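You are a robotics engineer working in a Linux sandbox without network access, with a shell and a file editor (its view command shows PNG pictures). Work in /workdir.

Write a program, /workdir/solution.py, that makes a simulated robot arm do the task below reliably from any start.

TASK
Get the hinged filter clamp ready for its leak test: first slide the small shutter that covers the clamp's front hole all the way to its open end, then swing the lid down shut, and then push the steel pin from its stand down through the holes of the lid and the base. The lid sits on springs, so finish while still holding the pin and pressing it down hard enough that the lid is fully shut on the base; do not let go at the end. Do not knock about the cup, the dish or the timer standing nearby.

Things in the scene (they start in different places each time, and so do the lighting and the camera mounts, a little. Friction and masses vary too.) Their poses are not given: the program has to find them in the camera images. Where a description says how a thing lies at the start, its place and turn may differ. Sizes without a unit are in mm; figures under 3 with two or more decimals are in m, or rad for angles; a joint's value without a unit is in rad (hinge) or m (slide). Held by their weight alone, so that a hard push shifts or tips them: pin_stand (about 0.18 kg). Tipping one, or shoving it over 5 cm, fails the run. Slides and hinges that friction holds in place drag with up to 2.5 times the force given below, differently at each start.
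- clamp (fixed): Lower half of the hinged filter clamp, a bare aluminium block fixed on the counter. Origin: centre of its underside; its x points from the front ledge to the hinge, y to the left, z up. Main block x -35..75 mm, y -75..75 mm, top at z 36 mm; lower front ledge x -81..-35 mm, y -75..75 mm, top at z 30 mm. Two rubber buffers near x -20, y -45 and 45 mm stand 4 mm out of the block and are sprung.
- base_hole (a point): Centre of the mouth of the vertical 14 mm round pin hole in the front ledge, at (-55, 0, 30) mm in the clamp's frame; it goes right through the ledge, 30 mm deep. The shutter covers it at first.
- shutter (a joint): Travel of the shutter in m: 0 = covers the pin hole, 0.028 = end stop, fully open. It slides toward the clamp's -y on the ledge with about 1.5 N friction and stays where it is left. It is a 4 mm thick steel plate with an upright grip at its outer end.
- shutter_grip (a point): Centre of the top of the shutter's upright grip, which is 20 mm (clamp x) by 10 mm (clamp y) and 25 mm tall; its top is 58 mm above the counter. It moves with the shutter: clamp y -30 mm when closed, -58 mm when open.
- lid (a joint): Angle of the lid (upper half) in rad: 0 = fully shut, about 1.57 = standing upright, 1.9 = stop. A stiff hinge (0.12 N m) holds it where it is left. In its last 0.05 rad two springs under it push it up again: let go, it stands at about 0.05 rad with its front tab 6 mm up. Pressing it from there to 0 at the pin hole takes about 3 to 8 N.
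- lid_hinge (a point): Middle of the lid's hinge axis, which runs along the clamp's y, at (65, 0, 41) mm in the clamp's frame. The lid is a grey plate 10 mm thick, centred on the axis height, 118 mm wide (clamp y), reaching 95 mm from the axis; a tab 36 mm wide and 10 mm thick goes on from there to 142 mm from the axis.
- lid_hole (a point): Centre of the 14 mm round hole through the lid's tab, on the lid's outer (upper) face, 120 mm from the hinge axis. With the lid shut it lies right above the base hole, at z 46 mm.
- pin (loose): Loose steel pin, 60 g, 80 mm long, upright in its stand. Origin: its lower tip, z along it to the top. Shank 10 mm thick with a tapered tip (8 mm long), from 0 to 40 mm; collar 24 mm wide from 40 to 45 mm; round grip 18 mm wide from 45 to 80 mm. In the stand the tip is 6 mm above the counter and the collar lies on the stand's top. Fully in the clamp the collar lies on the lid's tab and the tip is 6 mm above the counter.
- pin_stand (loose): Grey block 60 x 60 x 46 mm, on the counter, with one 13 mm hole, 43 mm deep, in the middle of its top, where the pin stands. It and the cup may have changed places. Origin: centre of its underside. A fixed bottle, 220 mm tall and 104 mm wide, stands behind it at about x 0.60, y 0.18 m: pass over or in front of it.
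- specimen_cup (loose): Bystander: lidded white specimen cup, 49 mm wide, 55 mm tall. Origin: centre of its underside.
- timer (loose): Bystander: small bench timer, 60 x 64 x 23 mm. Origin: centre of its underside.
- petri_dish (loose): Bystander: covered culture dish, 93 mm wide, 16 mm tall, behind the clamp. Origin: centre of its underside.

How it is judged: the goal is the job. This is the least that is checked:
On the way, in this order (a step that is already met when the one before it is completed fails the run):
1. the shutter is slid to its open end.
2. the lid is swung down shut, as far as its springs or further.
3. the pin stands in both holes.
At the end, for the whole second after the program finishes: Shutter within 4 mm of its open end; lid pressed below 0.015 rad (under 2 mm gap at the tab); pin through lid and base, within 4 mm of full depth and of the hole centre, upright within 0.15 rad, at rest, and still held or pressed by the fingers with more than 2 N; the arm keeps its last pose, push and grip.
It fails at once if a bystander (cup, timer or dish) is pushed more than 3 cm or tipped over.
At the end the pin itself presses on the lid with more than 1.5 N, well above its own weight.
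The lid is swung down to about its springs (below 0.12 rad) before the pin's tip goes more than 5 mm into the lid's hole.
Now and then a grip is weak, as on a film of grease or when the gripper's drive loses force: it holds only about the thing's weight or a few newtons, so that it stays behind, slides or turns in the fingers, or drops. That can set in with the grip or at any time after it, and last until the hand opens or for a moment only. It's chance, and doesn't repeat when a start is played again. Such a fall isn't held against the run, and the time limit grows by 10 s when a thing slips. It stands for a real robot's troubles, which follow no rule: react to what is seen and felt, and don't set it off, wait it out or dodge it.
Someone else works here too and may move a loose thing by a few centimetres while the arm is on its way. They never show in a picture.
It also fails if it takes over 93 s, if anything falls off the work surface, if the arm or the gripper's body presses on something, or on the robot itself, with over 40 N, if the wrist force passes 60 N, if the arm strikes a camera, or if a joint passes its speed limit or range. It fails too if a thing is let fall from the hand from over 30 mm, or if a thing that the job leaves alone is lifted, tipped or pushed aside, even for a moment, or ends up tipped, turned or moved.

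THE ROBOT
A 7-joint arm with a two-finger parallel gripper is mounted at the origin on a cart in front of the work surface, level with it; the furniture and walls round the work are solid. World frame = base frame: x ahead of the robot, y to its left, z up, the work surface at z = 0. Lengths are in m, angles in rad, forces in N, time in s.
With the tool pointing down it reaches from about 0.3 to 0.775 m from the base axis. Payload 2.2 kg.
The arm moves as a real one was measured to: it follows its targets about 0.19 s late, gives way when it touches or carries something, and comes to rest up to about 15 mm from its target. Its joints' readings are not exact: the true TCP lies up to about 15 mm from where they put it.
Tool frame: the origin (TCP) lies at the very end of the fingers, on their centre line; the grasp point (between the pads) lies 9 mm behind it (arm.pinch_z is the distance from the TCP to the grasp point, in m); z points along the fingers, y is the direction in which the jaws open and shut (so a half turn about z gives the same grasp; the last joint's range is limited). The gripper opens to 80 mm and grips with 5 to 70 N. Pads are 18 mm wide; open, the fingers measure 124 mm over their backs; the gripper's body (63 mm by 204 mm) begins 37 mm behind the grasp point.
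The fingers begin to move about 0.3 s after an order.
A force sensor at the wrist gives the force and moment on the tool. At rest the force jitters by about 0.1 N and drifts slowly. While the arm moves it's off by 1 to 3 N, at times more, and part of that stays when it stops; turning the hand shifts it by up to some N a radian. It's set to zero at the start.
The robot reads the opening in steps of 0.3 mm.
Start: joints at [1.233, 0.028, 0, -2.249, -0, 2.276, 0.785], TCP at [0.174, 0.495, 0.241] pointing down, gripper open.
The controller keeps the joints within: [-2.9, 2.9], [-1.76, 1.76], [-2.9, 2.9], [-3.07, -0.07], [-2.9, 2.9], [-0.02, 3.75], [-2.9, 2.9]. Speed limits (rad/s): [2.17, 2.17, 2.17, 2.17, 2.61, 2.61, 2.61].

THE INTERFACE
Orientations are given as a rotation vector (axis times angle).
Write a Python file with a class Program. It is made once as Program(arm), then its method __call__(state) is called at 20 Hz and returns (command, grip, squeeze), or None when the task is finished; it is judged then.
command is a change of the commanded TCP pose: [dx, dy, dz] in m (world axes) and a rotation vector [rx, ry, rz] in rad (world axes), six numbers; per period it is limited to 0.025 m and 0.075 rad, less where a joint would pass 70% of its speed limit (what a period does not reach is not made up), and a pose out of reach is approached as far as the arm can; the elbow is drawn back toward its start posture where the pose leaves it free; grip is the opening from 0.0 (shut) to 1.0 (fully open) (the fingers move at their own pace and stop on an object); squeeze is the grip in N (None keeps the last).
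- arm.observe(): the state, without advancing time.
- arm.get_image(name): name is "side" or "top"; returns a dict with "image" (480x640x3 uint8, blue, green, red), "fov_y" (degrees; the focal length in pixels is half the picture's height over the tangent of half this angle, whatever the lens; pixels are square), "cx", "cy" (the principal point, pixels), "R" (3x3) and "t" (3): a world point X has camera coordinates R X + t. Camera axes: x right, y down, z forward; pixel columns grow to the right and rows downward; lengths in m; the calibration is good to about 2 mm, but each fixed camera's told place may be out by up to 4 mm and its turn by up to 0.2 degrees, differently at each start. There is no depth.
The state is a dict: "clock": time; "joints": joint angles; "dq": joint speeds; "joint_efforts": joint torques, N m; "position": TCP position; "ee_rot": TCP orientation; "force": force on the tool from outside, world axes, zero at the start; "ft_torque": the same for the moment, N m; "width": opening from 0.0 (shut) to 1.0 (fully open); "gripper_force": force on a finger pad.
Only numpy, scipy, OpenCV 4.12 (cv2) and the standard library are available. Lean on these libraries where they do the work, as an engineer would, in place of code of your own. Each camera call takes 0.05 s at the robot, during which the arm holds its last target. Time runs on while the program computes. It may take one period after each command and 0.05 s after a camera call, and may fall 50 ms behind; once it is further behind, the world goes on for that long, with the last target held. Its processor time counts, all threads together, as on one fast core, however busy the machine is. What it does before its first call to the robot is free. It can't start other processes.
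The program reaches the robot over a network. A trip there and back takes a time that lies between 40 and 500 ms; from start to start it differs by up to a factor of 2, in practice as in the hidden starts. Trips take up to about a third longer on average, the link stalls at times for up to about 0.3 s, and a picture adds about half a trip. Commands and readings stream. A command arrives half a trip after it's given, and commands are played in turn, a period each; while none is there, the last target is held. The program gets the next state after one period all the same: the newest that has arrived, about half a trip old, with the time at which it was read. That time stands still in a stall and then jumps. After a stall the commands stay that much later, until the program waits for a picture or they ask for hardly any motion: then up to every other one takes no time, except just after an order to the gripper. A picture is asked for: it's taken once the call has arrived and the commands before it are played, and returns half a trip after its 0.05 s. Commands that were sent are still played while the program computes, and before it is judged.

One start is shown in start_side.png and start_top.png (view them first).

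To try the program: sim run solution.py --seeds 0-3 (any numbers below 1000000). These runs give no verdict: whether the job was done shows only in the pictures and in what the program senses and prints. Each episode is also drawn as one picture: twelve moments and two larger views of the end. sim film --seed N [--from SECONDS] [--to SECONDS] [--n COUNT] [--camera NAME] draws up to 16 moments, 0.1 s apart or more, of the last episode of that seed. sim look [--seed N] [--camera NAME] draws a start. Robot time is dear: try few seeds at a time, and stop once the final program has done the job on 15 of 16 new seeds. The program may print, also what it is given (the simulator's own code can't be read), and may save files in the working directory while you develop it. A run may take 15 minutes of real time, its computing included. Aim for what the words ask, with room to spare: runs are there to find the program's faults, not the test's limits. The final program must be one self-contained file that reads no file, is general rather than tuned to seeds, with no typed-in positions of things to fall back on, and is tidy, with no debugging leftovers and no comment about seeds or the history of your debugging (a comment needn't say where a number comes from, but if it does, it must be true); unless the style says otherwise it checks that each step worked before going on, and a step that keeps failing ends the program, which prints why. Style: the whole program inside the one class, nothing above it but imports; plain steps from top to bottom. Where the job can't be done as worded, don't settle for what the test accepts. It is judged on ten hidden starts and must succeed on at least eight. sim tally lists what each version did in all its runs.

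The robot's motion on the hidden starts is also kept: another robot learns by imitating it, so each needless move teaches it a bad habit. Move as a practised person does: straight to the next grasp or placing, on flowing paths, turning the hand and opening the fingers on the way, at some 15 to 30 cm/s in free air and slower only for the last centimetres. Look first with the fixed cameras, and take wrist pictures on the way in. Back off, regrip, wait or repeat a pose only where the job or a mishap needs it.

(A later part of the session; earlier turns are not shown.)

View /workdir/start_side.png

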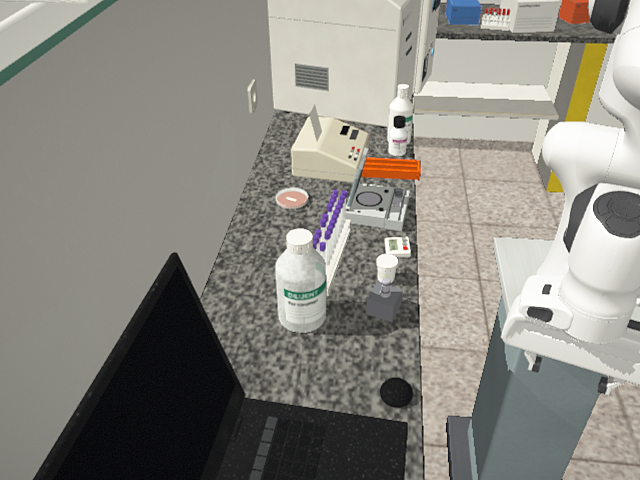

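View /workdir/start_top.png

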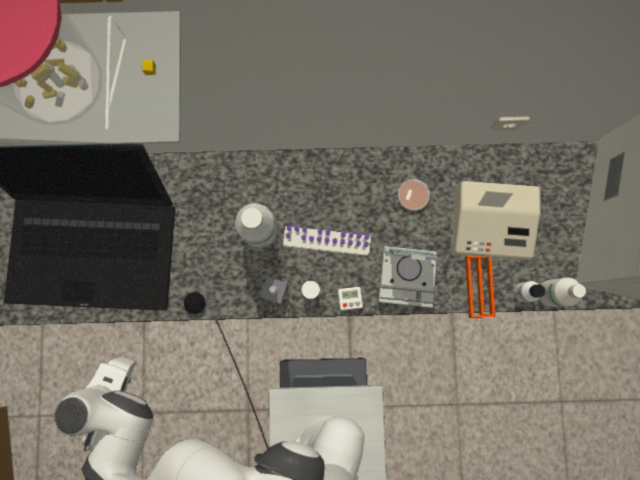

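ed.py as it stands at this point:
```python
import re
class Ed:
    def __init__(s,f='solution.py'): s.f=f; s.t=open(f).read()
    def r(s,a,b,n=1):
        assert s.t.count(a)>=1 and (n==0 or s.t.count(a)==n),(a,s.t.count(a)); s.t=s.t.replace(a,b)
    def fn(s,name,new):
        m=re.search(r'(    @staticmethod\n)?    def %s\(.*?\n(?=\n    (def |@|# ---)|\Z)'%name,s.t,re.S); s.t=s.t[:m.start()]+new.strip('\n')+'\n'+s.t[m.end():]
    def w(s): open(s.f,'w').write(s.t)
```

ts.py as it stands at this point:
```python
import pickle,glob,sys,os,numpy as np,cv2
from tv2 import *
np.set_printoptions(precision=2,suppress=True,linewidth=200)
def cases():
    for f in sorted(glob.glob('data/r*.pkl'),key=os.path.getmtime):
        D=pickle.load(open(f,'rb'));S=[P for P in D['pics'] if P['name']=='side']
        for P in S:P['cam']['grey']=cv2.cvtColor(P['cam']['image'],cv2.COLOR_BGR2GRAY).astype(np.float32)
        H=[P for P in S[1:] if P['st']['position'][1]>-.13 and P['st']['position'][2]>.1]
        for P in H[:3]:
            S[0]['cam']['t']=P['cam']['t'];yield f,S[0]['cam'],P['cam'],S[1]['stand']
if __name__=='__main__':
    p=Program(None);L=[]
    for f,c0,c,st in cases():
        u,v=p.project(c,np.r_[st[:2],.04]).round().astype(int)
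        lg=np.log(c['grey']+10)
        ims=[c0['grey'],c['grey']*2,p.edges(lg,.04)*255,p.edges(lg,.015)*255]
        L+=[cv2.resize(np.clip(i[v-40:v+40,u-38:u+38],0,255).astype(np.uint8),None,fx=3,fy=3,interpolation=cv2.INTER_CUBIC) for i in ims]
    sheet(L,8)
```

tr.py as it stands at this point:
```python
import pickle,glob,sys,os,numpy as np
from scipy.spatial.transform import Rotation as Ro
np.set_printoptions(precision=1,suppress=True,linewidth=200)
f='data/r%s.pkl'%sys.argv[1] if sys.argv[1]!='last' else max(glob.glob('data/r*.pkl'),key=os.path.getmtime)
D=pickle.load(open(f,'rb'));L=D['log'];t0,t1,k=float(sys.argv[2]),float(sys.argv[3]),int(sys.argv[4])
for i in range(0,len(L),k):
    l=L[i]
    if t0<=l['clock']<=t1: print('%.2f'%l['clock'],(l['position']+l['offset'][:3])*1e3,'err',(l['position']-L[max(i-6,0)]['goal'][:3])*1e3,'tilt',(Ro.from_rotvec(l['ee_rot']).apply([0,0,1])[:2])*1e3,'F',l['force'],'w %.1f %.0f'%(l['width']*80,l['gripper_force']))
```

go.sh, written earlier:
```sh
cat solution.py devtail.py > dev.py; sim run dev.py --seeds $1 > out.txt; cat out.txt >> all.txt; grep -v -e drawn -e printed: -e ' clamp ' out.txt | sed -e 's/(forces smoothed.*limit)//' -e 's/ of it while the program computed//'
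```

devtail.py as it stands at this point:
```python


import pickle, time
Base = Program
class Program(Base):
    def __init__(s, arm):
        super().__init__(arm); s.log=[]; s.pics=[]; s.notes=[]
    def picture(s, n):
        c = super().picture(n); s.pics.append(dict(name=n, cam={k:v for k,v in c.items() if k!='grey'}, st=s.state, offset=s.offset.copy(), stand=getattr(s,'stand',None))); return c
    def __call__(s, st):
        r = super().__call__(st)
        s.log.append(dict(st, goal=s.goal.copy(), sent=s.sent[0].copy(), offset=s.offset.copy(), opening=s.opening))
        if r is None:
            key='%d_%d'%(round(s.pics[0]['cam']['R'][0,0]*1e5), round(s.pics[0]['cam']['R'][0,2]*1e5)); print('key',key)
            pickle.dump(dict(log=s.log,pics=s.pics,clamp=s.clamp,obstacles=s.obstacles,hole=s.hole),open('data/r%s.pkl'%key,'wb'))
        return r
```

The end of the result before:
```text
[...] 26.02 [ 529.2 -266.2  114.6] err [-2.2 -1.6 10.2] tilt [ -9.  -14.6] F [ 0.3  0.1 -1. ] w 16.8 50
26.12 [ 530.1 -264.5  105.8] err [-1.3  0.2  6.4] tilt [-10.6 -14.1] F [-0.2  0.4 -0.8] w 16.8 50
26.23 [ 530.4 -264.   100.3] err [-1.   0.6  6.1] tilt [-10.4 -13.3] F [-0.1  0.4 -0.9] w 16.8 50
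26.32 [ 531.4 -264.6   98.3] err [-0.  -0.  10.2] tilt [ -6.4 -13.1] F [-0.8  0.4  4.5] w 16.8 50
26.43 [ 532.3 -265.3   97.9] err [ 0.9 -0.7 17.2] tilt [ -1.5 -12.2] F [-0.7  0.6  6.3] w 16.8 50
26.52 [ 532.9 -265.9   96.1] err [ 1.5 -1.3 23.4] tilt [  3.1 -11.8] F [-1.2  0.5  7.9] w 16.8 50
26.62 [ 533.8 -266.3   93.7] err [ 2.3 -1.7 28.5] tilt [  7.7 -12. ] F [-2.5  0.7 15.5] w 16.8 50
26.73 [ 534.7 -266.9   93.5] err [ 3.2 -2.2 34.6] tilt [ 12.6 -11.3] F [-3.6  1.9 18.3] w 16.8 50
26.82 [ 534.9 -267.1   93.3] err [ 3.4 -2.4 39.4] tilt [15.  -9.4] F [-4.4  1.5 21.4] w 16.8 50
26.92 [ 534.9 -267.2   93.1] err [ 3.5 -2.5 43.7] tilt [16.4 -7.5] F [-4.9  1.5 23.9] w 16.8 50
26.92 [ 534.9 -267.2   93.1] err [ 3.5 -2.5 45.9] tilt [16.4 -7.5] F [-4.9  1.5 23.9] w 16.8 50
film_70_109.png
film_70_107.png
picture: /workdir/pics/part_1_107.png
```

```bash
cd /workdir; python3 - <<'E'
from ed import *
e=Ed()
e.fn('open_shutter','''
    def open_shutter(self):
        """Close the fingers loosely round the shutter's grip and draw it to the end stop."""
        yaw = self.clamp[2]
        opens = np.array([np.sin(yaw), -np.cos(yaw), 0])
        loose = .013
        end = -.053 - loose / 2
        free = []                       # where the pushing finger was before it met the grip

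        def at(y, z):
            return self.place(self.clamp, [-.055, y, z])

        def finger():
            return self.position() @ opens - self.width() / 2

        def at_stop():
            return self.width() < loose + .002 and self.stalled(6, -opens)

        def stopped():
            nonlocal touched
            touched = touched or self.state["gripper_force"] > .4
            if not touched:
                free.append(finger())
            return at_stop() or self.push() > 10

        self.opening, start, touched = .046, -.031, False
        path = self.route(at(start + .012, .120), yaw)
        for _ in range(self.TRIES):
            yield from self.move(path + [(at(start, .092), yaw, .15)])
            yield from self.settle()
            self.sight_hand(self.picture("side"))
            self.rest = self.state["force"]
            yield from self.move([(at(start, .054), yaw, .12), (at(start, .044), yaw, .06, loose),
                                  (at(end - .045, .044), yaw, .06)], until=stopped)
            miss = at(-.053, 0) @ opens - finger()
            travel = finger() - free[-1] if free else 0
            self.note("shutter", miss, travel, self.push(-opens), self.push(), self.width())
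            if at_stop() and travel > .025 and abs(miss) < .018 and self.position()[2] < .056:
                self.fuse([*opens, 0], miss, .0005)
                self.leave = [(at(end + .001, .048), yaw, .2), (at(end + .002, .075), yaw, .2)]
                return
            self.opening, start = .06, -.044      # wide enough for the grip wherever it now stands
            path = [(np.r_[self.position()[:2], .092], yaw, .15)]
        raise self.Failed("the shutter was not felt to slide all the way to its end stop")
''')
e.r("path.append((at(0) - [0, 0, .03], self.hole_yaw, .05))","path.append((at(0) - [0, 0, .05], self.hole_yaw, .05))")
e.r("np.linspace(min(self.lid, 1.57) - .1, .05, 12)","np.linspace(np.clip(self.lid - .1, .05, 1.47), .05, 12)")
e.r("(-.045, .045))","(-.045, .04))")
e.r("self.stalled(13) or self.push() > 18","self.stalled(12) or self.push() > 16")
e.r("GRASP_HEIGHT = .050","GRASP_HEIGHT = .051")
e.r("np.arange(-.7, .71, .02), key","np.arange(-1.1, .71, .02), key")
e.r('''        for _ in range(self.TRIES + 1):
            self.offset_cov = self.offset_cov + np.diag([.005, .004, .001, .3]) ** 2
            yield from self.pick_pin()
            lift''','''        for _ in range(self.TRIES + 1):
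            if not self.holding():
                self.offset_cov = self.offset_cov + np.diag([.005, .004, .001, .3]) ** 2
                yield from self.pick_pin()
            lift''')
e.r('''            # The pin has stayed in its stand: set it down if it has risen at all, and start afresh.
            if self.holding():
                yield from self.move([(np.r_[lift[:2], .006 + self.GRASP_HEIGHT], self.goal[5], .1)],
                                     until=lambda: self.push() > 5)
                yield from self.release()
''','''            # The grip has failed with the pin still in its stand: take it anew, on the spot if possible.
            if self.holding():
                yield from self.move([(np.r_[lift[:2], .006 + self.GRASP_HEIGHT], self.goal[5], .1)],
                                     until=lambda: self.push() > 5)
                yield from self.release()
                if not (yield from self.grasp()):
                    yield from self.release()
''')
e.w()
E
cat > tq.py <<'E'
from ts import *
g=np.concatenate([[l['gripper_force'] for l in pickle.load(open(f,'rb'))['log'] if l['clock']<5.5] for f in glob.glob('data/r*.pkl')]);print('free pad force',g.max())
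for f in sorted(glob.glob('data/h*.pkl')):
    _,P=pickle.load(open(f,'rb'))
    for i in (4,7,6):
        p=mk(P[i]);p.state=P[i]['st']
        try:p.sight_hand(p.picture('side'))
        except Exception as e:print(e)
d=pickle.load(open(sorted(glob.glob('data/c*.pkl'))[0],'rb'));p=mk(d);p.survey()
for x,y in [(.56,.31),(.57,.29),(.59,.30),(.6,.34),(.53,.26),(.505,.22),(.49,.18),(.5,.12),(.5,.05),(.57,.38)]:
    yw=p.free_yaw([x,y],0,.022,.1);p.goal=np.r_[.5,-.24,.05,0,0,.2];r=p.route(p.place([x,y,yw],[0,-.04,.135]),yw)
    p.goal=np.r_[x,y,.05,0,0,yw];r2=p.route(np.array([.5,-.24,.14]),.2,.14)
    print(x,y,'yaw %.2f'%yw,'%.3f'%p.clearance([x,y,.05],yw),*['%.3f'%p.clearance([a[0] for a in q],[a[1] for a in q]) for q in (r,r2)])
E
python3 tq.py; sh go.sh 107,109,102,108
```

```text
free pad force 0.0
10.0 hand 0.96 [0.   0.75] [-0.18  1.23 -1.11  0.08]
16.9 hand 0.77 [0.  0.5] [-0.12  0.73 -0.77  0.05]
14.4 hand 0.61 [0. 1.] [-0.25  1.44 -1.62  0.11]
10.1 hand 0.96 [-0.25  2.  ] [ 0.41  3.3  -2.93  0.21]
16.9 hand 0.68 [-0.25  2.25] [ 0.36  3.29 -3.42  0.22]
14.3 hand 0.65 [0.  2.5] [-0.25  3.62 -3.96  0.26]
11.0 hand 0.96 [-1.25  3.25] [ 2.21  5.71 -5.    0.36]
18.5 hand 0.75 [-1.25  3.25] [ 2.13  5.11 -5.17  0.34]
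the gripper is not to be seen in the side camera
10.0 hand 0.96 [-2.75  4.75] [ 6.01  8.   -7.16  0.49]
16.8 hand 0.84 [-2.75  5.5 ] [ 5.67  8.22 -8.5   0.54]
14.3 hand 0.68 [-3.    5.75] [ 6.43  8.69 -9.23  0.61]
0.0 clamp [ 0.5243 -0.258  -0.296 ] [-5.1  12.06  0.  ] 0.89 0.73
0.56 0.31 yaw -0.62 0.023 0.023 0.031
0.57 0.29 yaw -0.96 0.022 0.022 0.022
0.59 0.3 yaw -1.02 0.022 0.020 0.018
0.6 0.34 yaw -0.74 0.028 0.023 0.031
0.53 0.26 yaw -0.80 0.021 0.021 0.033
0.505 0.22 yaw -0.34 0.018 0.018 0.031
0.49 0.18 yaw 0.00 0.025 0.025 0.030
0.5 0.12 yaw -0.04 0.013 0.014 0.033
0.5 0.05 yaw -0.16 0.012 0.030 0.031
0.57 0.38 yaw -0.42 0.053 0.033 0.030
seed 107: ran (23.28 s, 0.4 s)
  peaks : {'wrist_N': 22.42, 'joint_speed': 0.41}
    5.7 hand 0.94 [-1.25  2.  ] [ 2.8   3.59 -3.08  0.22]
    7.4 shutter -0.004 0.0253 9.89 2.71 0.0131
    11.2 lid True -0.0031 13.08
    14.9 hand 0.92 [ 2.25 -2.5 ] [-1.33  3.42 -3.77 -0.85]
    14.9 stand [0.4002 0.2563 0.4636] [0. 0.] 0.83
    17.1 grasp [-0.64 -0.68 48.92] 0.0168
    21.6 carried [ 0.54   -0.2644  0.0585] True 50.01
    21.8 seat [0 0] [-0.24 -0.49  9.34] [-6.52  2.66 20.19] 0.0168 50.01
    Done: the shutter is open, and the pin is home and pressing the lid shut.
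    key -1847_-1538
seed 109: ran (27.13 s, 0.39 s)
  peaks : {'wrist_N': 20.05, 'joint_speed': 0.4}
    5.3 hand 0.96 [0.5 3. ] [-1.88  4.82 -4.53  0.33]
    7.0 shutter -0.0036 0.0245 8.86 1.03 0.0131
    8.7 hand 0.91 [-0.25  0.25] [-1.56  4.75 -4.5   0.32]
    10.2 shutter -0.004 0.0249 8.33 1.73 0.0131
    12.1 hand 0.96 [0. 0.] [-1.54  4.65 -4.3   0.31]
    13.6 shutter -0.0042 0.0251 8.91 2.15 0.0131
    17.2 lid True -0.0018 13.85
    19.6 hand 0.92 [ 1.   -1.25] [-3.69  6.16 -3.78 -0.44]
    19.6 stand [ 0.4765  0.0173 -0.12  ] [-0.5739 -0.0869] 0.72
    21.8 grasp [-0.74  0.98 49.36] 0.0168
    25.5 carried [ 0.5243 -0.2691  0.0558] True 50.01
    25.7 seat [0 0] [ 0.46 -1.47  6.35] [-3.44  2.07 16.34] 0.0168 50.01
    Done: the shutter is open, and the pin is home and pressing the lid shut.
    key 1646_1068
seed 102: ran (23.71 s, 0.39 s)
  peaks : {'wrist_N': 25.43, 'joint_speed': 0.41}
    5.1 hand 0.89 [-1.25  1.75] [ 2.75  3.18 -2.7   0.19]
    6.7 shutter -0.0007 0.0273 6.89 0.2572 0.0131
    10.5 lid True -0.0018 17.56
    14.8 hand 0.8 [2.5 1. ] [-1.62  5.88 -4.17 -0.25]
    14.8 stand [0.51 0.33 0.65] [0.4732 0.059 ] 0.74
    16.9 grasp [-1.34 -2.18 49.46] 0.0168
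    22.0 carried [ 0.5321 -0.265   0.0544] True 50.
    22.2 seat [0 0] [ 0.84 -0.37  4.72] [-7.25  3.27 22.  ] 0.0168 50.
    Done: the shutter is open, and the pin is home and pressing the lid shut.
    key -2836_-1784
seed 108: ran (23.12 s, 0.36 s)
  peaks : {'wrist_N': 26.76, 'joint_speed': 0.45}
    5.0 hand 0.94 [-1.  3.] [ 1.85  5.22 -4.52  0.32]
    6.6 shutter -0.0026 0.0267 9.19 1.61 0.0131
    10.4 lid True -0.0002 19.76
    14.3 hand 0.72 [ 3.75 -2.25] [-3.38  2.18 -3.21  0.05]
    14.3 stand [0.572  0.3506 0.3218] [0.37 0.67] 0.79
    16.5 grasp [-2.   -1.8  49.96] 0.0168
    21.5 carried [ 0.4508 -0.2541  0.0543] True 49.91
    21.7 seat [0 0] [ 0.69 -1.6   4.17] [-5.76  3.17 21.54] 0.0168 49.91
    Done: the shutter is open, and the pin is home and pressing the lid shut.
    key 2441_-658
4 run
```

```bash
cd /workdir; python3 - <<'E'
import pickle,numpy as np
np.set_printoptions(precision=1,suppress=True,linewidth=200)
for k,a,b in(('1646_1068',5.9,7.1),('2441_-658',5.6,6.7)):
  D=pickle.load(open('data/r%s.pkl'%k,'rb'));y=D['clamp'][2];o=np.array([np.sin(y),-np.cos(y),0])
  for l in D['log']:
    if a<l['clock']<b: print('%.2f z %.1f finger %.1f w %.1f g %.2f'%(l['clock'],l['position'][2]*1e3,l['position']@o*1e3-l['width']*40,l['width']*80,l['gripper_force']),l['force'])
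L=pickle.load(open('data/r-1847_-1538.pkl','rb'))['log']
print([round(l['gripper_force']) for l in L if l['clock']>17])
E
python3 tr.py -1847_-1538 20.8 22 1
```

```text
5.92 z 76.5 finger 224.4 w 46.0 g 0.00 [0.6 0.5 0.7]
5.97 z 71.7 finger 224.8 w 46.0 g 0.00 [0.2 0.2 0.1]
6.03 z 66.5 finger 225.3 w 46.0 g 0.00 [-0.2  0.1 -0.3]
6.08 z 61.4 finger 225.9 w 46.0 g 0.00 [-0.1 -0.2 -0.3]
6.12 z 56.8 finger 226.8 w 46.0 g 0.00 [ 0.3  0.1 -0.5]
6.17 z 53.0 finger 228.3 w 45.5 g 0.00 [-0.   0.3 -0.5]
6.21 z 51.0 finger 230.1 w 43.7 g 0.00 [-0.2  0.4 -1.1]
6.28 z 48.3 finger 235.3 w 38.5 g 0.00 [ 0.1  0.6 -0.6]
6.33 z 47.4 finger 240.1 w 33.7 g 0.00 [-0.1  0.5  0. ]
6.38 z 47.1 finger 245.6 w 28.7 g 0.00 [ 0.3  0.5 -0.7]
6.42 z 47.3 finger 251.2 w 23.9 g 0.00 [ 0.5 -0.1 -0.4]
6.47 z 47.4 finger 256.2 w 18.9 g 1.43 [ 0.9  3.3 -1. ]
6.53 z 47.4 finger 259.6 w 15.1 g 1.45 [-0.1  3.3 -0.3]
6.58 z 47.4 finger 261.8 w 13.8 g 1.45 [ 0.2  3.  -0.3]
6.62 z 47.4 finger 263.9 w 13.3 g 1.45 [-0.1  3.6 -0.4]
6.67 z 47.4 finger 266.1 w 13.1 g 1.46 [-0.1  3.3 -0.4]
6.72 z 47.4 finger 268.1 w 13.1 g 1.46 [ 0.1  3.1 -0.5]
6.77 z 47.5 finger 270.7 w 13.1 g 1.47 [ 0.2  3.3 -0.6]
6.83 z 47.5 finger 273.9 w 13.1 g 1.47 [-0.3  3.4 -0.8]
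6.88 z 47.4 finger 275.7 w 13.1 g 5.97 [ 0.4 10.7  3.7]
6.91 z 47.5 finger 275.5 w 13.1 g 3.03 [-0.9  6.8 -1.4]
6.97 z 47.4 finger 275.7 w 13.1 g 4.60 [-0.8  9.6  0.6]
7.02 z 47.4 finger 275.8 w 13.1 g 4.94 [-0.8 10.3  1.3]
7.07 z 47.4 finger 275.8 w 13.1 g 5.65 [-1.  11.6  1.4]
5.62 z 75.0 finger 223.7 w 46.0 g 0.00 [ 1.1 -0.3  0.3]
5.67 z 69.1 finger 224.5 w 46.0 g 0.00 [ 0.8 -0.8 -0.5]
5.72 z 64.8 finger 225.0 w 46.0 g 0.00 [ 0.2 -0.2 -0.7]
5.77 z 59.8 finger 225.7 w 46.0 g 0.00 [ 0.1 -0.6 -0.4]
5.82 z 55.4 finger 226.5 w 46.0 g 0.00 [ 0.7 -0.1 -0.5]
5.87 z 51.9 finger 228.3 w 44.8 g 0.00 [ 1.  -0.4 -0.9]
5.92 z 49.4 finger 231.7 w 41.2 g 0.00 [ 0.5 -0.3 -0.7]
5.97 z 47.7 finger 236.8 w 36.0 g 0.00 [ 0.2  0.2 -0.6]
6.01 z 47.2 finger 240.1 w 32.9 g 0.00 [ 0.6 -0.3 -0.5]
6.07 z 47.1 finger 246.6 w 27.2 g 0.00 [ 0.3  0.  -0.5]
6.12 z 47.1 finger 251.5 w 22.1 g 1.09 [ 0.5  1.6 -0.3]
6.16 z 47.2 finger 255.0 w 18.1 g 1.07 [ 0.7  2.1 -2. ]
6.22 z 47.2 finger 259.3 w 14.3 g 1.12 [ 0.1  2.3 -0.7]
6.26 z 47.2 finger 261.0 w 13.6 g 1.11 [ 0.5  2.1 -1.5]
6.33 z 47.2 finger 264.5 w 13.1 g 1.13 [ 0.5  2.2 -1.3]
6.36 z 47.2 finger 266.2 w 13.1 g 1.13 [ 0.2  2.1 -0.8]
6.42 z 47.2 finger 269.5 w 13.1 g 1.13 [ 1.2  2.1 -1.1]
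6.47 z 47.2 finger 272.9 w 13.1 g 2.15 [ 1.2  3.1 -0.6]
6.52 z 47.2 finger 273.0 w 13.1 g 1.66 [-1.5  4.6 -0.3]
6.57 z 47.2 finger 273.3 w 13.1 g 4.68 [0.7 8.6 1.4]
6.62 z 47.2 finger 273.3 w 13.1 g 4.97 [0.  9.4 1.3]
6.67 z 47.2 finger 273.4 w 13.1 g 5.40 [-0.4 10.5  1.6]
[1, 50, 50, 50, 50, 50, 50, 50, 50, 50, 50, 50, 50, 50, 50, 50, 50, 50, 50, 50, 50, 50, 50, 50, 50, 50, 50, 50, 50, 50, 50, 50, 50, 50, 50, 50, 50, 50, 28, 8, 7, 50, 50, 50, 50, 50, 50, 50, 50, 50, 50, 50, 50, 50, 50, 50, 50, 50, 50, 50, 50, 50, 50, 50, 50, 50, 50, 50, 50, 50, 50, 50, 50, 50, 50, 50, 50, 50, 50, 50, 50, 50, 50, 50, 50, 50, 50, 50, 50, 50, 50, 50, 50, 50, 50, 50, 50]
20.82 [ 539.1 -263.8   88.3] err [-1.2  0.1  5.9] tilt [ -6.8 -10.5] F [-0.  -0.4 -0.8] w 16.8 50
20.87 [ 539.1 -263.8   85.8] err [-1.3  0.1  7.4] tilt [ -6.2 -10.2] F [-0.6 -0.2 -0.4] w 16.8 50
20.93 [ 539.  -263.7   81.9] err [-1.4  0.2  7.4] tilt [-5.6 -9.8] F [-0.3  0.9  0. ] w 16.8 50
20.98 [ 538.9 -263.6   78.2] err [-1.5  0.3  7.6] tilt [-5.3 -9.4] F [-0.3  0.1 -0.3] w 16.8 50
21.02 [ 538.8 -263.5   75. ] err [-1.5  0.4  8.1] tilt [-5.2 -9.2] F [-0.2 -0.1 -0.9] w 16.8 50
21.07 [ 538.7 -263.3   70.3] err [-1.7  0.6  6.9] tilt [-5.2 -8.8] F [-0.3  0.3 -0.9] w 16.8 50
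21.12 [ 538.6 -263.2   66.5] err [-1.7  0.7  6. ] tilt [-5.3 -8.3] F [-0.3 -0.  -1.1] w 16.8 50
21.18 [ 538.8 -263.2   63.1] err [-1.6  0.7  5.1] tilt [-5.  -8.1] F [-1.   0.2  3.2] w 16.8 50
21.23 [ 539.2 -263.5   61.1] err [-1.1  0.4  5.3] tilt [-3.7 -8.2] F [-1.1  0.1  5.1] w 16.8 50
21.27 [ 539.9 -263.9   60.3] err [-0.5 -0.   6.6] tilt [-1.8 -8.2] F [-1.3  0.4  6.2] w 16.8 50
21.33 [ 540.1 -264.2   60. ] err [-0.2 -0.3  8.3] tilt [-1.  -7.1] F [-2.5  0.6  6.5] w 16.8 50
21.38 [ 540.1 -264.3   59.9] err [-0.3 -0.3 10.2] tilt [-0.6 -6.1] F [-2.4  0.7  6.7] w 16.8 50
21.43 [ 540.1 -264.3   59.8] err [-0.3 -0.3 12.1] tilt [ 0.  -4.9] F [-2.7  0.9  7.2] w 16.8 50
21.48 [ 540.  -264.3   59.4] err [-0.3 -0.3 13.7] tilt [ 0.7 -3.9] F [-2.8  0.8  7.7] w 16.8 50
21.51 [ 540.  -264.3   59. ] err [-0.4 -0.4 15.3] tilt [ 1.  -3.3] F [-2.7  0.8  8.3] w 16.8 50
21.56 [ 540.  -264.3   58.5] err [-0.3 -0.4 16.8] tilt [ 1.9 -2.7] F [-4.5  1.5 13.6] w 16.8 50
21.62 [ 540.  -264.4   58.5] err [-0.3 -0.4 18.8] tilt [ 2.2 -1.9] F [-4.9  1.9 14.6] w 16.8 50
21.68 [ 540.  -264.4   58.4] err [-0.3 -0.4 20.7] tilt [ 2.4 -1.3] F [-5.6  2.5 16.5] w 16.8 50
21.73 [ 540.  -264.4   58.4] err [-0.3 -0.4 22.7] tilt [ 2.5 -1. ] F [-5.6  2.5 17.6] w 16.8 50
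21.78 [ 540.  -264.4   58.3] err [-0.4 -0.4 24.6] tilt [ 2.5 -0.6] F [-6.3  2.9 19.3] w 16.8 50
21.82 [ 540.  -264.4   58.3] err [-0.4 -0.5 26.6] tilt [ 2.5 -0.4] F [-6.5  3.  20.2] w 16.8 50
```

```bash
cd /workdir; python3 - <<'E'
from ed import *
e=Ed()
e.r("travel > .025","travel > .019")
e.r("[(at(end + .001, .048), yaw, .2), (at(end + .002, .075), yaw, .2)]","[(at(end - .003, .046), yaw, .2), (at(end - .003, .078), yaw, .2)]")
e.w()
e=Ed('devtail.py')
e.r("    def __call__","""    def track_stand(s, side):
        s.picture('top'); return super().track_stand(side)
    def __call__""")
e.w()
E
sh go.sh 112-119; cat > tg.py <<'E'
from ts import *
import re
keys=re.findall(r'key (\S+)',open('out.txt').read());L=[]
for k in keys:
    D=pickle.load(open('data/r%s.pkl'%k,'rb'));T=[P['cam'] for P in D['pics'] if P['name']=='top'];p=Program(None)
    if len(T)<2:continue
    X,Y=np.meshgrid(np.arange(-.025,-.09,-.00025),np.arange(.02,-.09,-.00025),indexing='ij')
    for c in (T[0],T[1]):
        c=dict(c,t=T[1]['t']);uv=p.project(c,p.place(D['clamp'],np.c_[X.ravel(),Y.ravel(),0*X.ravel()+.058])).reshape(*X.shape,2).astype(np.float32)
        im=cv2.remap(c['image'],uv[...,0],uv[...,1],cv2.INTER_CUBIC)
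        for y in (-.025,-.035,-.053,-.063):im[::6,int((.02-y)/.00025)]=(0,0,255)
        L.append(im)
sheet(L,4)
E
python3 tg.py
```

View /workdir/pics/a.png

```text
seed 112: ran (21.31 s, 0.42 s)
  peaks : {'wrist_N': 27.18, 'joint_speed': 0.28}
    5.0 hand 0.96 [0.25 1.75] [-0.89  2.85 -2.5   0.18]
    6.7 shutter -0.0015 0.0321 10.86 2.61 0.0131
    10.3 lid True -0.0014 15.78
    13.2 hand 0.94 [ 0.5 -0.5] [-1.86  3.64 -2.96 -0.28]
    13.4 stand [0.48 0.09 1.25] [-0. -0.] 0.85
    15.6 grasp [-0.65  0.28 49.29] 0.0168
    19.5 carried [ 0.4077 -0.2173  0.055 ] True 49.89
    19.7 seat [0 0] [ 0.62 -0.52  5.57] [-8.29  4.2  21.95] 0.0168 49.89
    Done: the shutter is open, and the pin is home and pressing the lid shut.
    key -1308_-1421
seed 113: ran (22.32 s, 0.38 s)
  peaks : {'wrist_N': 26.38, 'joint_speed': 0.27}
    5.5 hand 0.97 [-2.75  1.75] [ 6.37  3.3  -2.95  0.2 ]
    7.2 shutter -0.0035 0.0282 10.83 2.07 0.0131
    10.7 lid True -0.002 13.81
    13.8 hand 0.91 [ 3.  -0.5] [ 0.95  5.91 -3.18 -0.48]
    14.1 stand [0.4787 0.2267 0.    ] [0. 0.] 0.71
    16.3 grasp [-0.4  -0.36 49.25] 0.0168
    20.7 carried [ 0.4218 -0.2635  0.0548] True 50.
    20.9 seat [0 0] [ 0.28 -1.09  5.35] [-7.05  4.15 23.95] 0.0168 50.
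    Done: the shutter is open, and the pin is home and pressing the lid shut.
    key 2492_1295
seed 114: ran (19.85 s, 0.33 s)
  peaks : {'wrist_N': 21.58, 'joint_speed': 0.31}
    5.0 hand 0.95 [1.   2.25] [-2.64  3.75 -3.34  0.25]
    6.6 shutter -0.0027 0.0301 7.92 2.62 0.0131
    10.2 lid True -0.0014 14.88
    12.4 hand 0.94 [ 1.  -0.5] [-4.73  5.59 -3.32 -0.26]
    12.6 stand [ 0.4461 -0.0289  0.    ] [-0.  0.] 0.79
    14.8 grasp [-0.98  0.51 49.58] 0.0168
    18.2 carried [ 0.4273 -0.2718  0.0558] True 49.86
    18.4 seat [0 0] [ 0.52 -1.59  6.15] [-4.49  2.32 16.79] 0.0168 49.88
    Done: the shutter is open, and the pin is home and pressing the lid shut.
    key 958_-87
seed 115: ran (22.09 s, 0.38 s)
  peaks : {'wrist_N': 25.83, 'joint_speed': 0.31}
    5.1 hand 0.88 [0.  2.5] [-0.21  4.21 -3.75  0.27]
    6.8 shutter -0.0034 0.0256 9.76 3.02 0.0131
    10.3 lid True -0.0012 18.05
    13.6 hand 0.93 [ 1.25 -2.5 ] [-2.39  2.39 -2.84 -0.31]
    13.8 stand [0.39 0.24 1.25] [-0.   0.7] 0.8
    16.1 grasp [-0.75 -0.62 48.94] 0.0168
    20.4 carried [ 0.4314 -0.2573  0.0548] True 49.99
    20.6 seat [0 0] [ 1.23 -1.51  5.66] [-6.06  3.13 21.46] 0.0168 49.99
    Done: the shutter is open, and the pin is home and pressing the lid shut.
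    key -144_-598
seed 116: ran (23.46 s, 0.45 s)
  peaks : {'wrist_N': 30.27, 'joint_speed': 0.34}
    5.3 hand 0.8 [0.25 2.5 ] [-0.98  4.1  -3.63  0.26]
    7.2 shutter -0.0038 0.0323 10.07 3.1 0.0131
    10.8 lid True -0.0014 13.7
    14.8 hand 0.87 [ 3. -1.] [-5.63  5.86 -2.98 -0.3 ]
    15.0 stand [0.5037 0.3063 0.1309] [-0.  0.] 0.75
    17.2 grasp [-1.24 -1.69 49.55] 0.0168
    21.8 carried [ 0.4035 -0.2485  0.0545] True 49.99
    22.0 seat [0 0] [ 1.11 -1.32  4.75] [-6.12  4.38 22.96] 0.0168 49.99
    Done: the shutter is open, and the pin is home and pressing the lid shut.
    key 2313_1088
seed 117: ran (20.84 s, 0.38 s)
  peaks : {'wrist_N': 23.4, 'joint_speed': 0.3}
    4.9 hand 0.93 [0.75 4.5 ] [-2.46  7.44 -6.64  0.48]
    6.5 shutter -0.0071 0.0298 7.75 0.64 0.0131
    10.2 lid True -0.0005 18.59
    12.8 hand 0.97 [ 1.   -2.75] [-4.29  7.55 -3.18 -0.1 ]
    13.0 stand [0.43 0.13 1.44] [-0.55  0.72] 0.82
    15.2 grasp [-0.6  -0.22 48.9 ] 0.0168
    19.2 carried [ 0.4718 -0.2681  0.0539] True 50.
    19.4 seat [0 0] [ 0.25 -1.3   4.81] [-5.34  2.77 18.67] 0.0168 50.
    Done: the shutter is open, and the pin is home and pressing the lid shut.
    key 2373_-1583
seed 118: ran (23.66 s, 0.39 s)
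  peaks : {'wrist_N': 31.71, 'joint_speed': 0.41}
    5.1 hand 0.92 [0.75 2.5 ] [-2.36  3.96 -3.67  0.26]
    6.8 shutter -0.0033 0.0291 7.37 -0.2011 0.0131
    10.7 lid True -0.0016 20.47
    14.9 hand 0.84 [ 2.   -1.25] [-5.46  4.91 -3.42 -0.32]
    15.1 stand [0.5485 0.3521 0.4636] [-0.  0.] 0.81
    17.2 grasp [-1.71 -1.77 49.9 ] 0.0168
    22.0 carried [ 0.4957 -0.2238  0.0548] True 49.94
    22.2 seat [0 0] [ 0.87 -1.92  4.78] [-4.92  1.87 19.73] 0.0168 49.94
    Done: the shutter is open, and the pin is home and pressing the lid shut.
    key 1386_508
seed 119: ran (20.33 s, 0.38 s)
  peaks : {'wrist_N': 21.95, 'joint_speed': 0.28}
    5.0 hand 0.94 [-0.25  4.25] [-0.16  7.22 -6.19  0.44]
    6.7 shutter -0.0069 0.0271 8.92 1.32 0.0131
    10.4 lid True -0.0005 17.11
    12.7 hand 0.92 [ 1.25 -1.  ] [-2.47 11.28 -3.   -0.04]
    12.9 stand [0.47 0.07 1.25] [0. 0.] 0.83
    15.0 grasp [-0.56  0.39 49.13] 0.0168
    18.7 carried [ 0.4268 -0.2214  0.0547] True 50.
    18.9 seat [0 0] [ 0.93 -1.09  5.47] [-5.28  2.06 19.71] 0.0168 50.01
    Done: the shutter is open, and the pin is home and pressing the lid shut.
    key -2913_177
8 run
```

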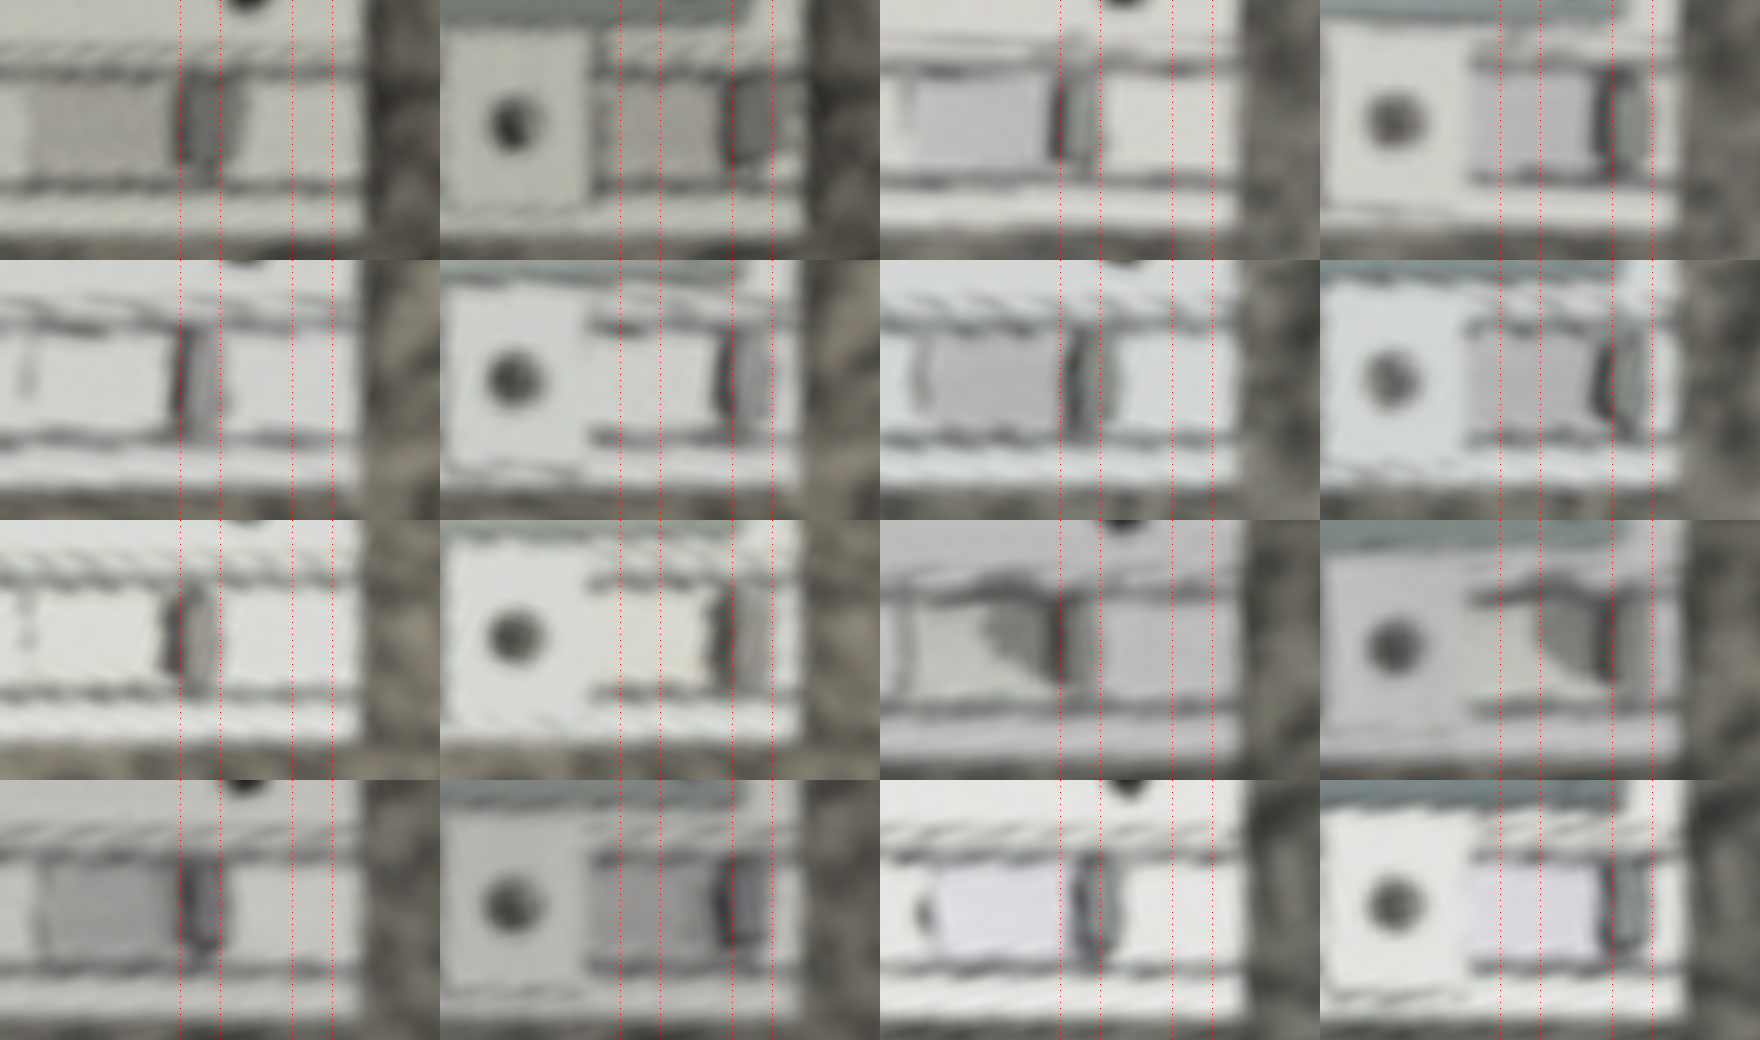

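```bash
cd /workdir; python3 - <<'E'
from ed import *
e=Ed('devtail.py')
e.r("""    def track_stand(s, side):
        s.picture('top'); return super().track_stand(side)
""","")
e.w()
E
inj(){ cat solution.py devtail.py > inj.py; printf '\nB2=Program\nclass Program(B2):\n%s\n' "$2" >> inj.py; sim run inj.py --seeds $1 | grep -v -e drawn -e printed: -e ' clamp ' -e shutter\ - -e 'lid True' | sed -e 's/(forces smoothed.*limit)//'; }
echo MOVED; inj 112,3 "    def survey(s):
        super().survey(); s.stand=s.stand+([.02,.04,.3] if s.stand[1]<.1 else [-.03,-.025,.2])"
echo LOW; inj 113 "    GRASP_HEIGHT=.071
    def pick_pin(s):
        yield from super().pick_pin(); s.tip[2]-=.02"
echo AIM; inj 114 "    def pick_pin(s):
        yield from super().pick_pin(); s.tip[0]+=.008"
echo DROPHOLE; inj 115 "    done=False
    def command(s,p):
        if hasattr(s,'tip') and not s.done and s.position()[1]<-.15 and s.tip_height()<.045: s.done=0.1; s.t=s.state['clock']; s.opening=.024
        if s.done==0.1 and s.state['clock']>s.t+.3: s.done=True; s.opening=0.
        return super().command(p)
    def holding(s): return super().holding() and not (s.done and not hasattr(s,'re') and s.width()>.02)
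    def retake_pin(s):
        s.re=1; print('retake'); yield from super().retake_pin()"
```

```text
MOVED
seed 112: ran (21.26 s, 0.53 s of it while the program computed)
  peaks : {'wrist_N': 28.88, 'joint_speed': 0.29}
    5.0 hand 0.96 [0.25 1.75] [-0.89  2.85 -2.5   0.18]
    13.4 hand 0.94 [ 0.5  -0.25] [-1.89  4.38 -3.05 -0.28]
    13.4 stand [0.49 0.12 1.55] [ -5.6 -10.5] 0.1651
    13.4 stand2 [-19.75 -39.84] 0.81
    15.5 grasp [ 0.03 -0.27 49.77] 0.0168
    19.4 carried [ 0.4072 -0.2171  0.0554] True 49.88
    19.6 seat [0 0] [ 0.83 -0.47  5.55] [-8.67  4.31 22.82] 0.0168 49.88
    Done: the shutter is open, and the pin is home and pressing the lid shut.
    key -1308_-1421
seed 3: ran (20.48 s, 0.47 s of it while the program computed)
  peaks : {'wrist_N': 23.67, 'joint_speed': 0.3}
    4.8 hand 0.98 [0.   0.75] [-0.19  1.25 -1.12  0.08]
    6.4 shutter 0.0006 0.0273 11.55 2.38 0.0131
    12.6 hand 0.93 [0.75 0.25] [-1.92  2.08 -3.36 -0.38]
    12.6 stand [0.42 0.09 1.38] [-7.06  4.64] 0.2857
    12.6 stand2 [29.61 25.06] 0.5798
    15.1 grasp [-0.54 -0.02 49.03] 0.0168
    18.9 carried [ 0.4322 -0.2577  0.0553] True 50.
    19.1 seat [0 0] [-0.22 -1.06  6.15] [-5.55  3.19 19.74] 0.0168 50.
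    Done: the shutter is open, and the pin is home and pressing the lid shut.
    key -1249_-426
2 run
LOW
seed 113: ran (28.06 s, 0.35 s of it while the program computed)
  peaks : {'wrist_N': 25.83, 'joint_speed': 0.27}
    5.4 hand 0.96 [-2.75  1.75] [ 6.37  3.3  -2.95  0.2 ]
    14.0 hand 0.9 [ 2.75 -0.75] [ 1.45  5.35 -3.14 -0.48]
    14.0 stand [0.4787 0.2267 0.    ] [0. 0.] 0.7
    16.0 grasp [-0.27 -0.58 68.95] 0.0166
    19.6 carried [ 0.4221 -0.2632  0.0744] True 50.05
    20.4 seat [0 0] [ 0.52 -0.74 25.23] [-5.24  2.76 22.56] 0.0166 50.02
    22.9 seat [0.006  0.0004] [ 1.72  0.06 24.35] [-5.96  2.19 18.48] 0.0168 50.02
    26.6 seat [-0.006  -0.0004] [-3.03 -1.59  1.46] [-4.11  2.89 25.38] 0.0168 54.86
    Done: the shutter is open, and the pin is home and pressing the lid shut.
    key 2492_1295
1 run
AIM
seed 114: ran (21.97 s, 0.33 s of it while the program computed)
  peaks : {'wrist_N': 21.58, 'joint_speed': 0.31}
    5.0 hand 0.95 [1.   2.25] [-2.64  3.75 -3.34  0.25]
    12.4 hand 0.94 [ 1.  -0.5] [-4.73  5.59 -3.32 -0.26]
    12.4 stand [ 0.4461 -0.0289  0.    ] [-0.  0.] 0.79
    14.6 grasp [-1.08  0.47 49.6 ] 0.0168
    14.8 carried [ 0.4493 -0.028   0.0555] True 8.61
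    20.3 carried [ 0.4248 -0.2719  0.0557] True 50.
    20.5 seat [0 0] [ 6.44 -0.81  5.98] [-1.39  2.4  18.6 ] 0.0168 50.
    Done: the shutter is open, and the pin is home and pressing the lid shut.
    key 958_-87
1 run
DROPHOLE
seed 115: ran (26.04 s, 0.39 s of it while the program computed)
  peaks : {'wrist_N': 25.67, 'joint_speed': 0.31}
    5.1 hand 0.88 [0.  2.5] [-0.21  4.21 -3.75  0.27]
    13.6 hand 0.93 [ 1.25 -2.5 ] [-2.39  2.39 -2.85 -0.31]
    13.6 stand [0.39 0.24 1.25] [-0.  0.] 0.81
    15.9 grasp [-0.75 -0.53 48.96] 0.0168
    19.9 carried [ 0.4297 -0.256   0.0566] False 0.
    retake
    24.6 seat [0 0] [ 1.99 -0.64  4.84] [-4.92  2.79 16.1 ] 0.0168 49.92
    Done: the shutter is open, and the pin is home and pressing the lid shut.
    key -144_-598
1 run
```

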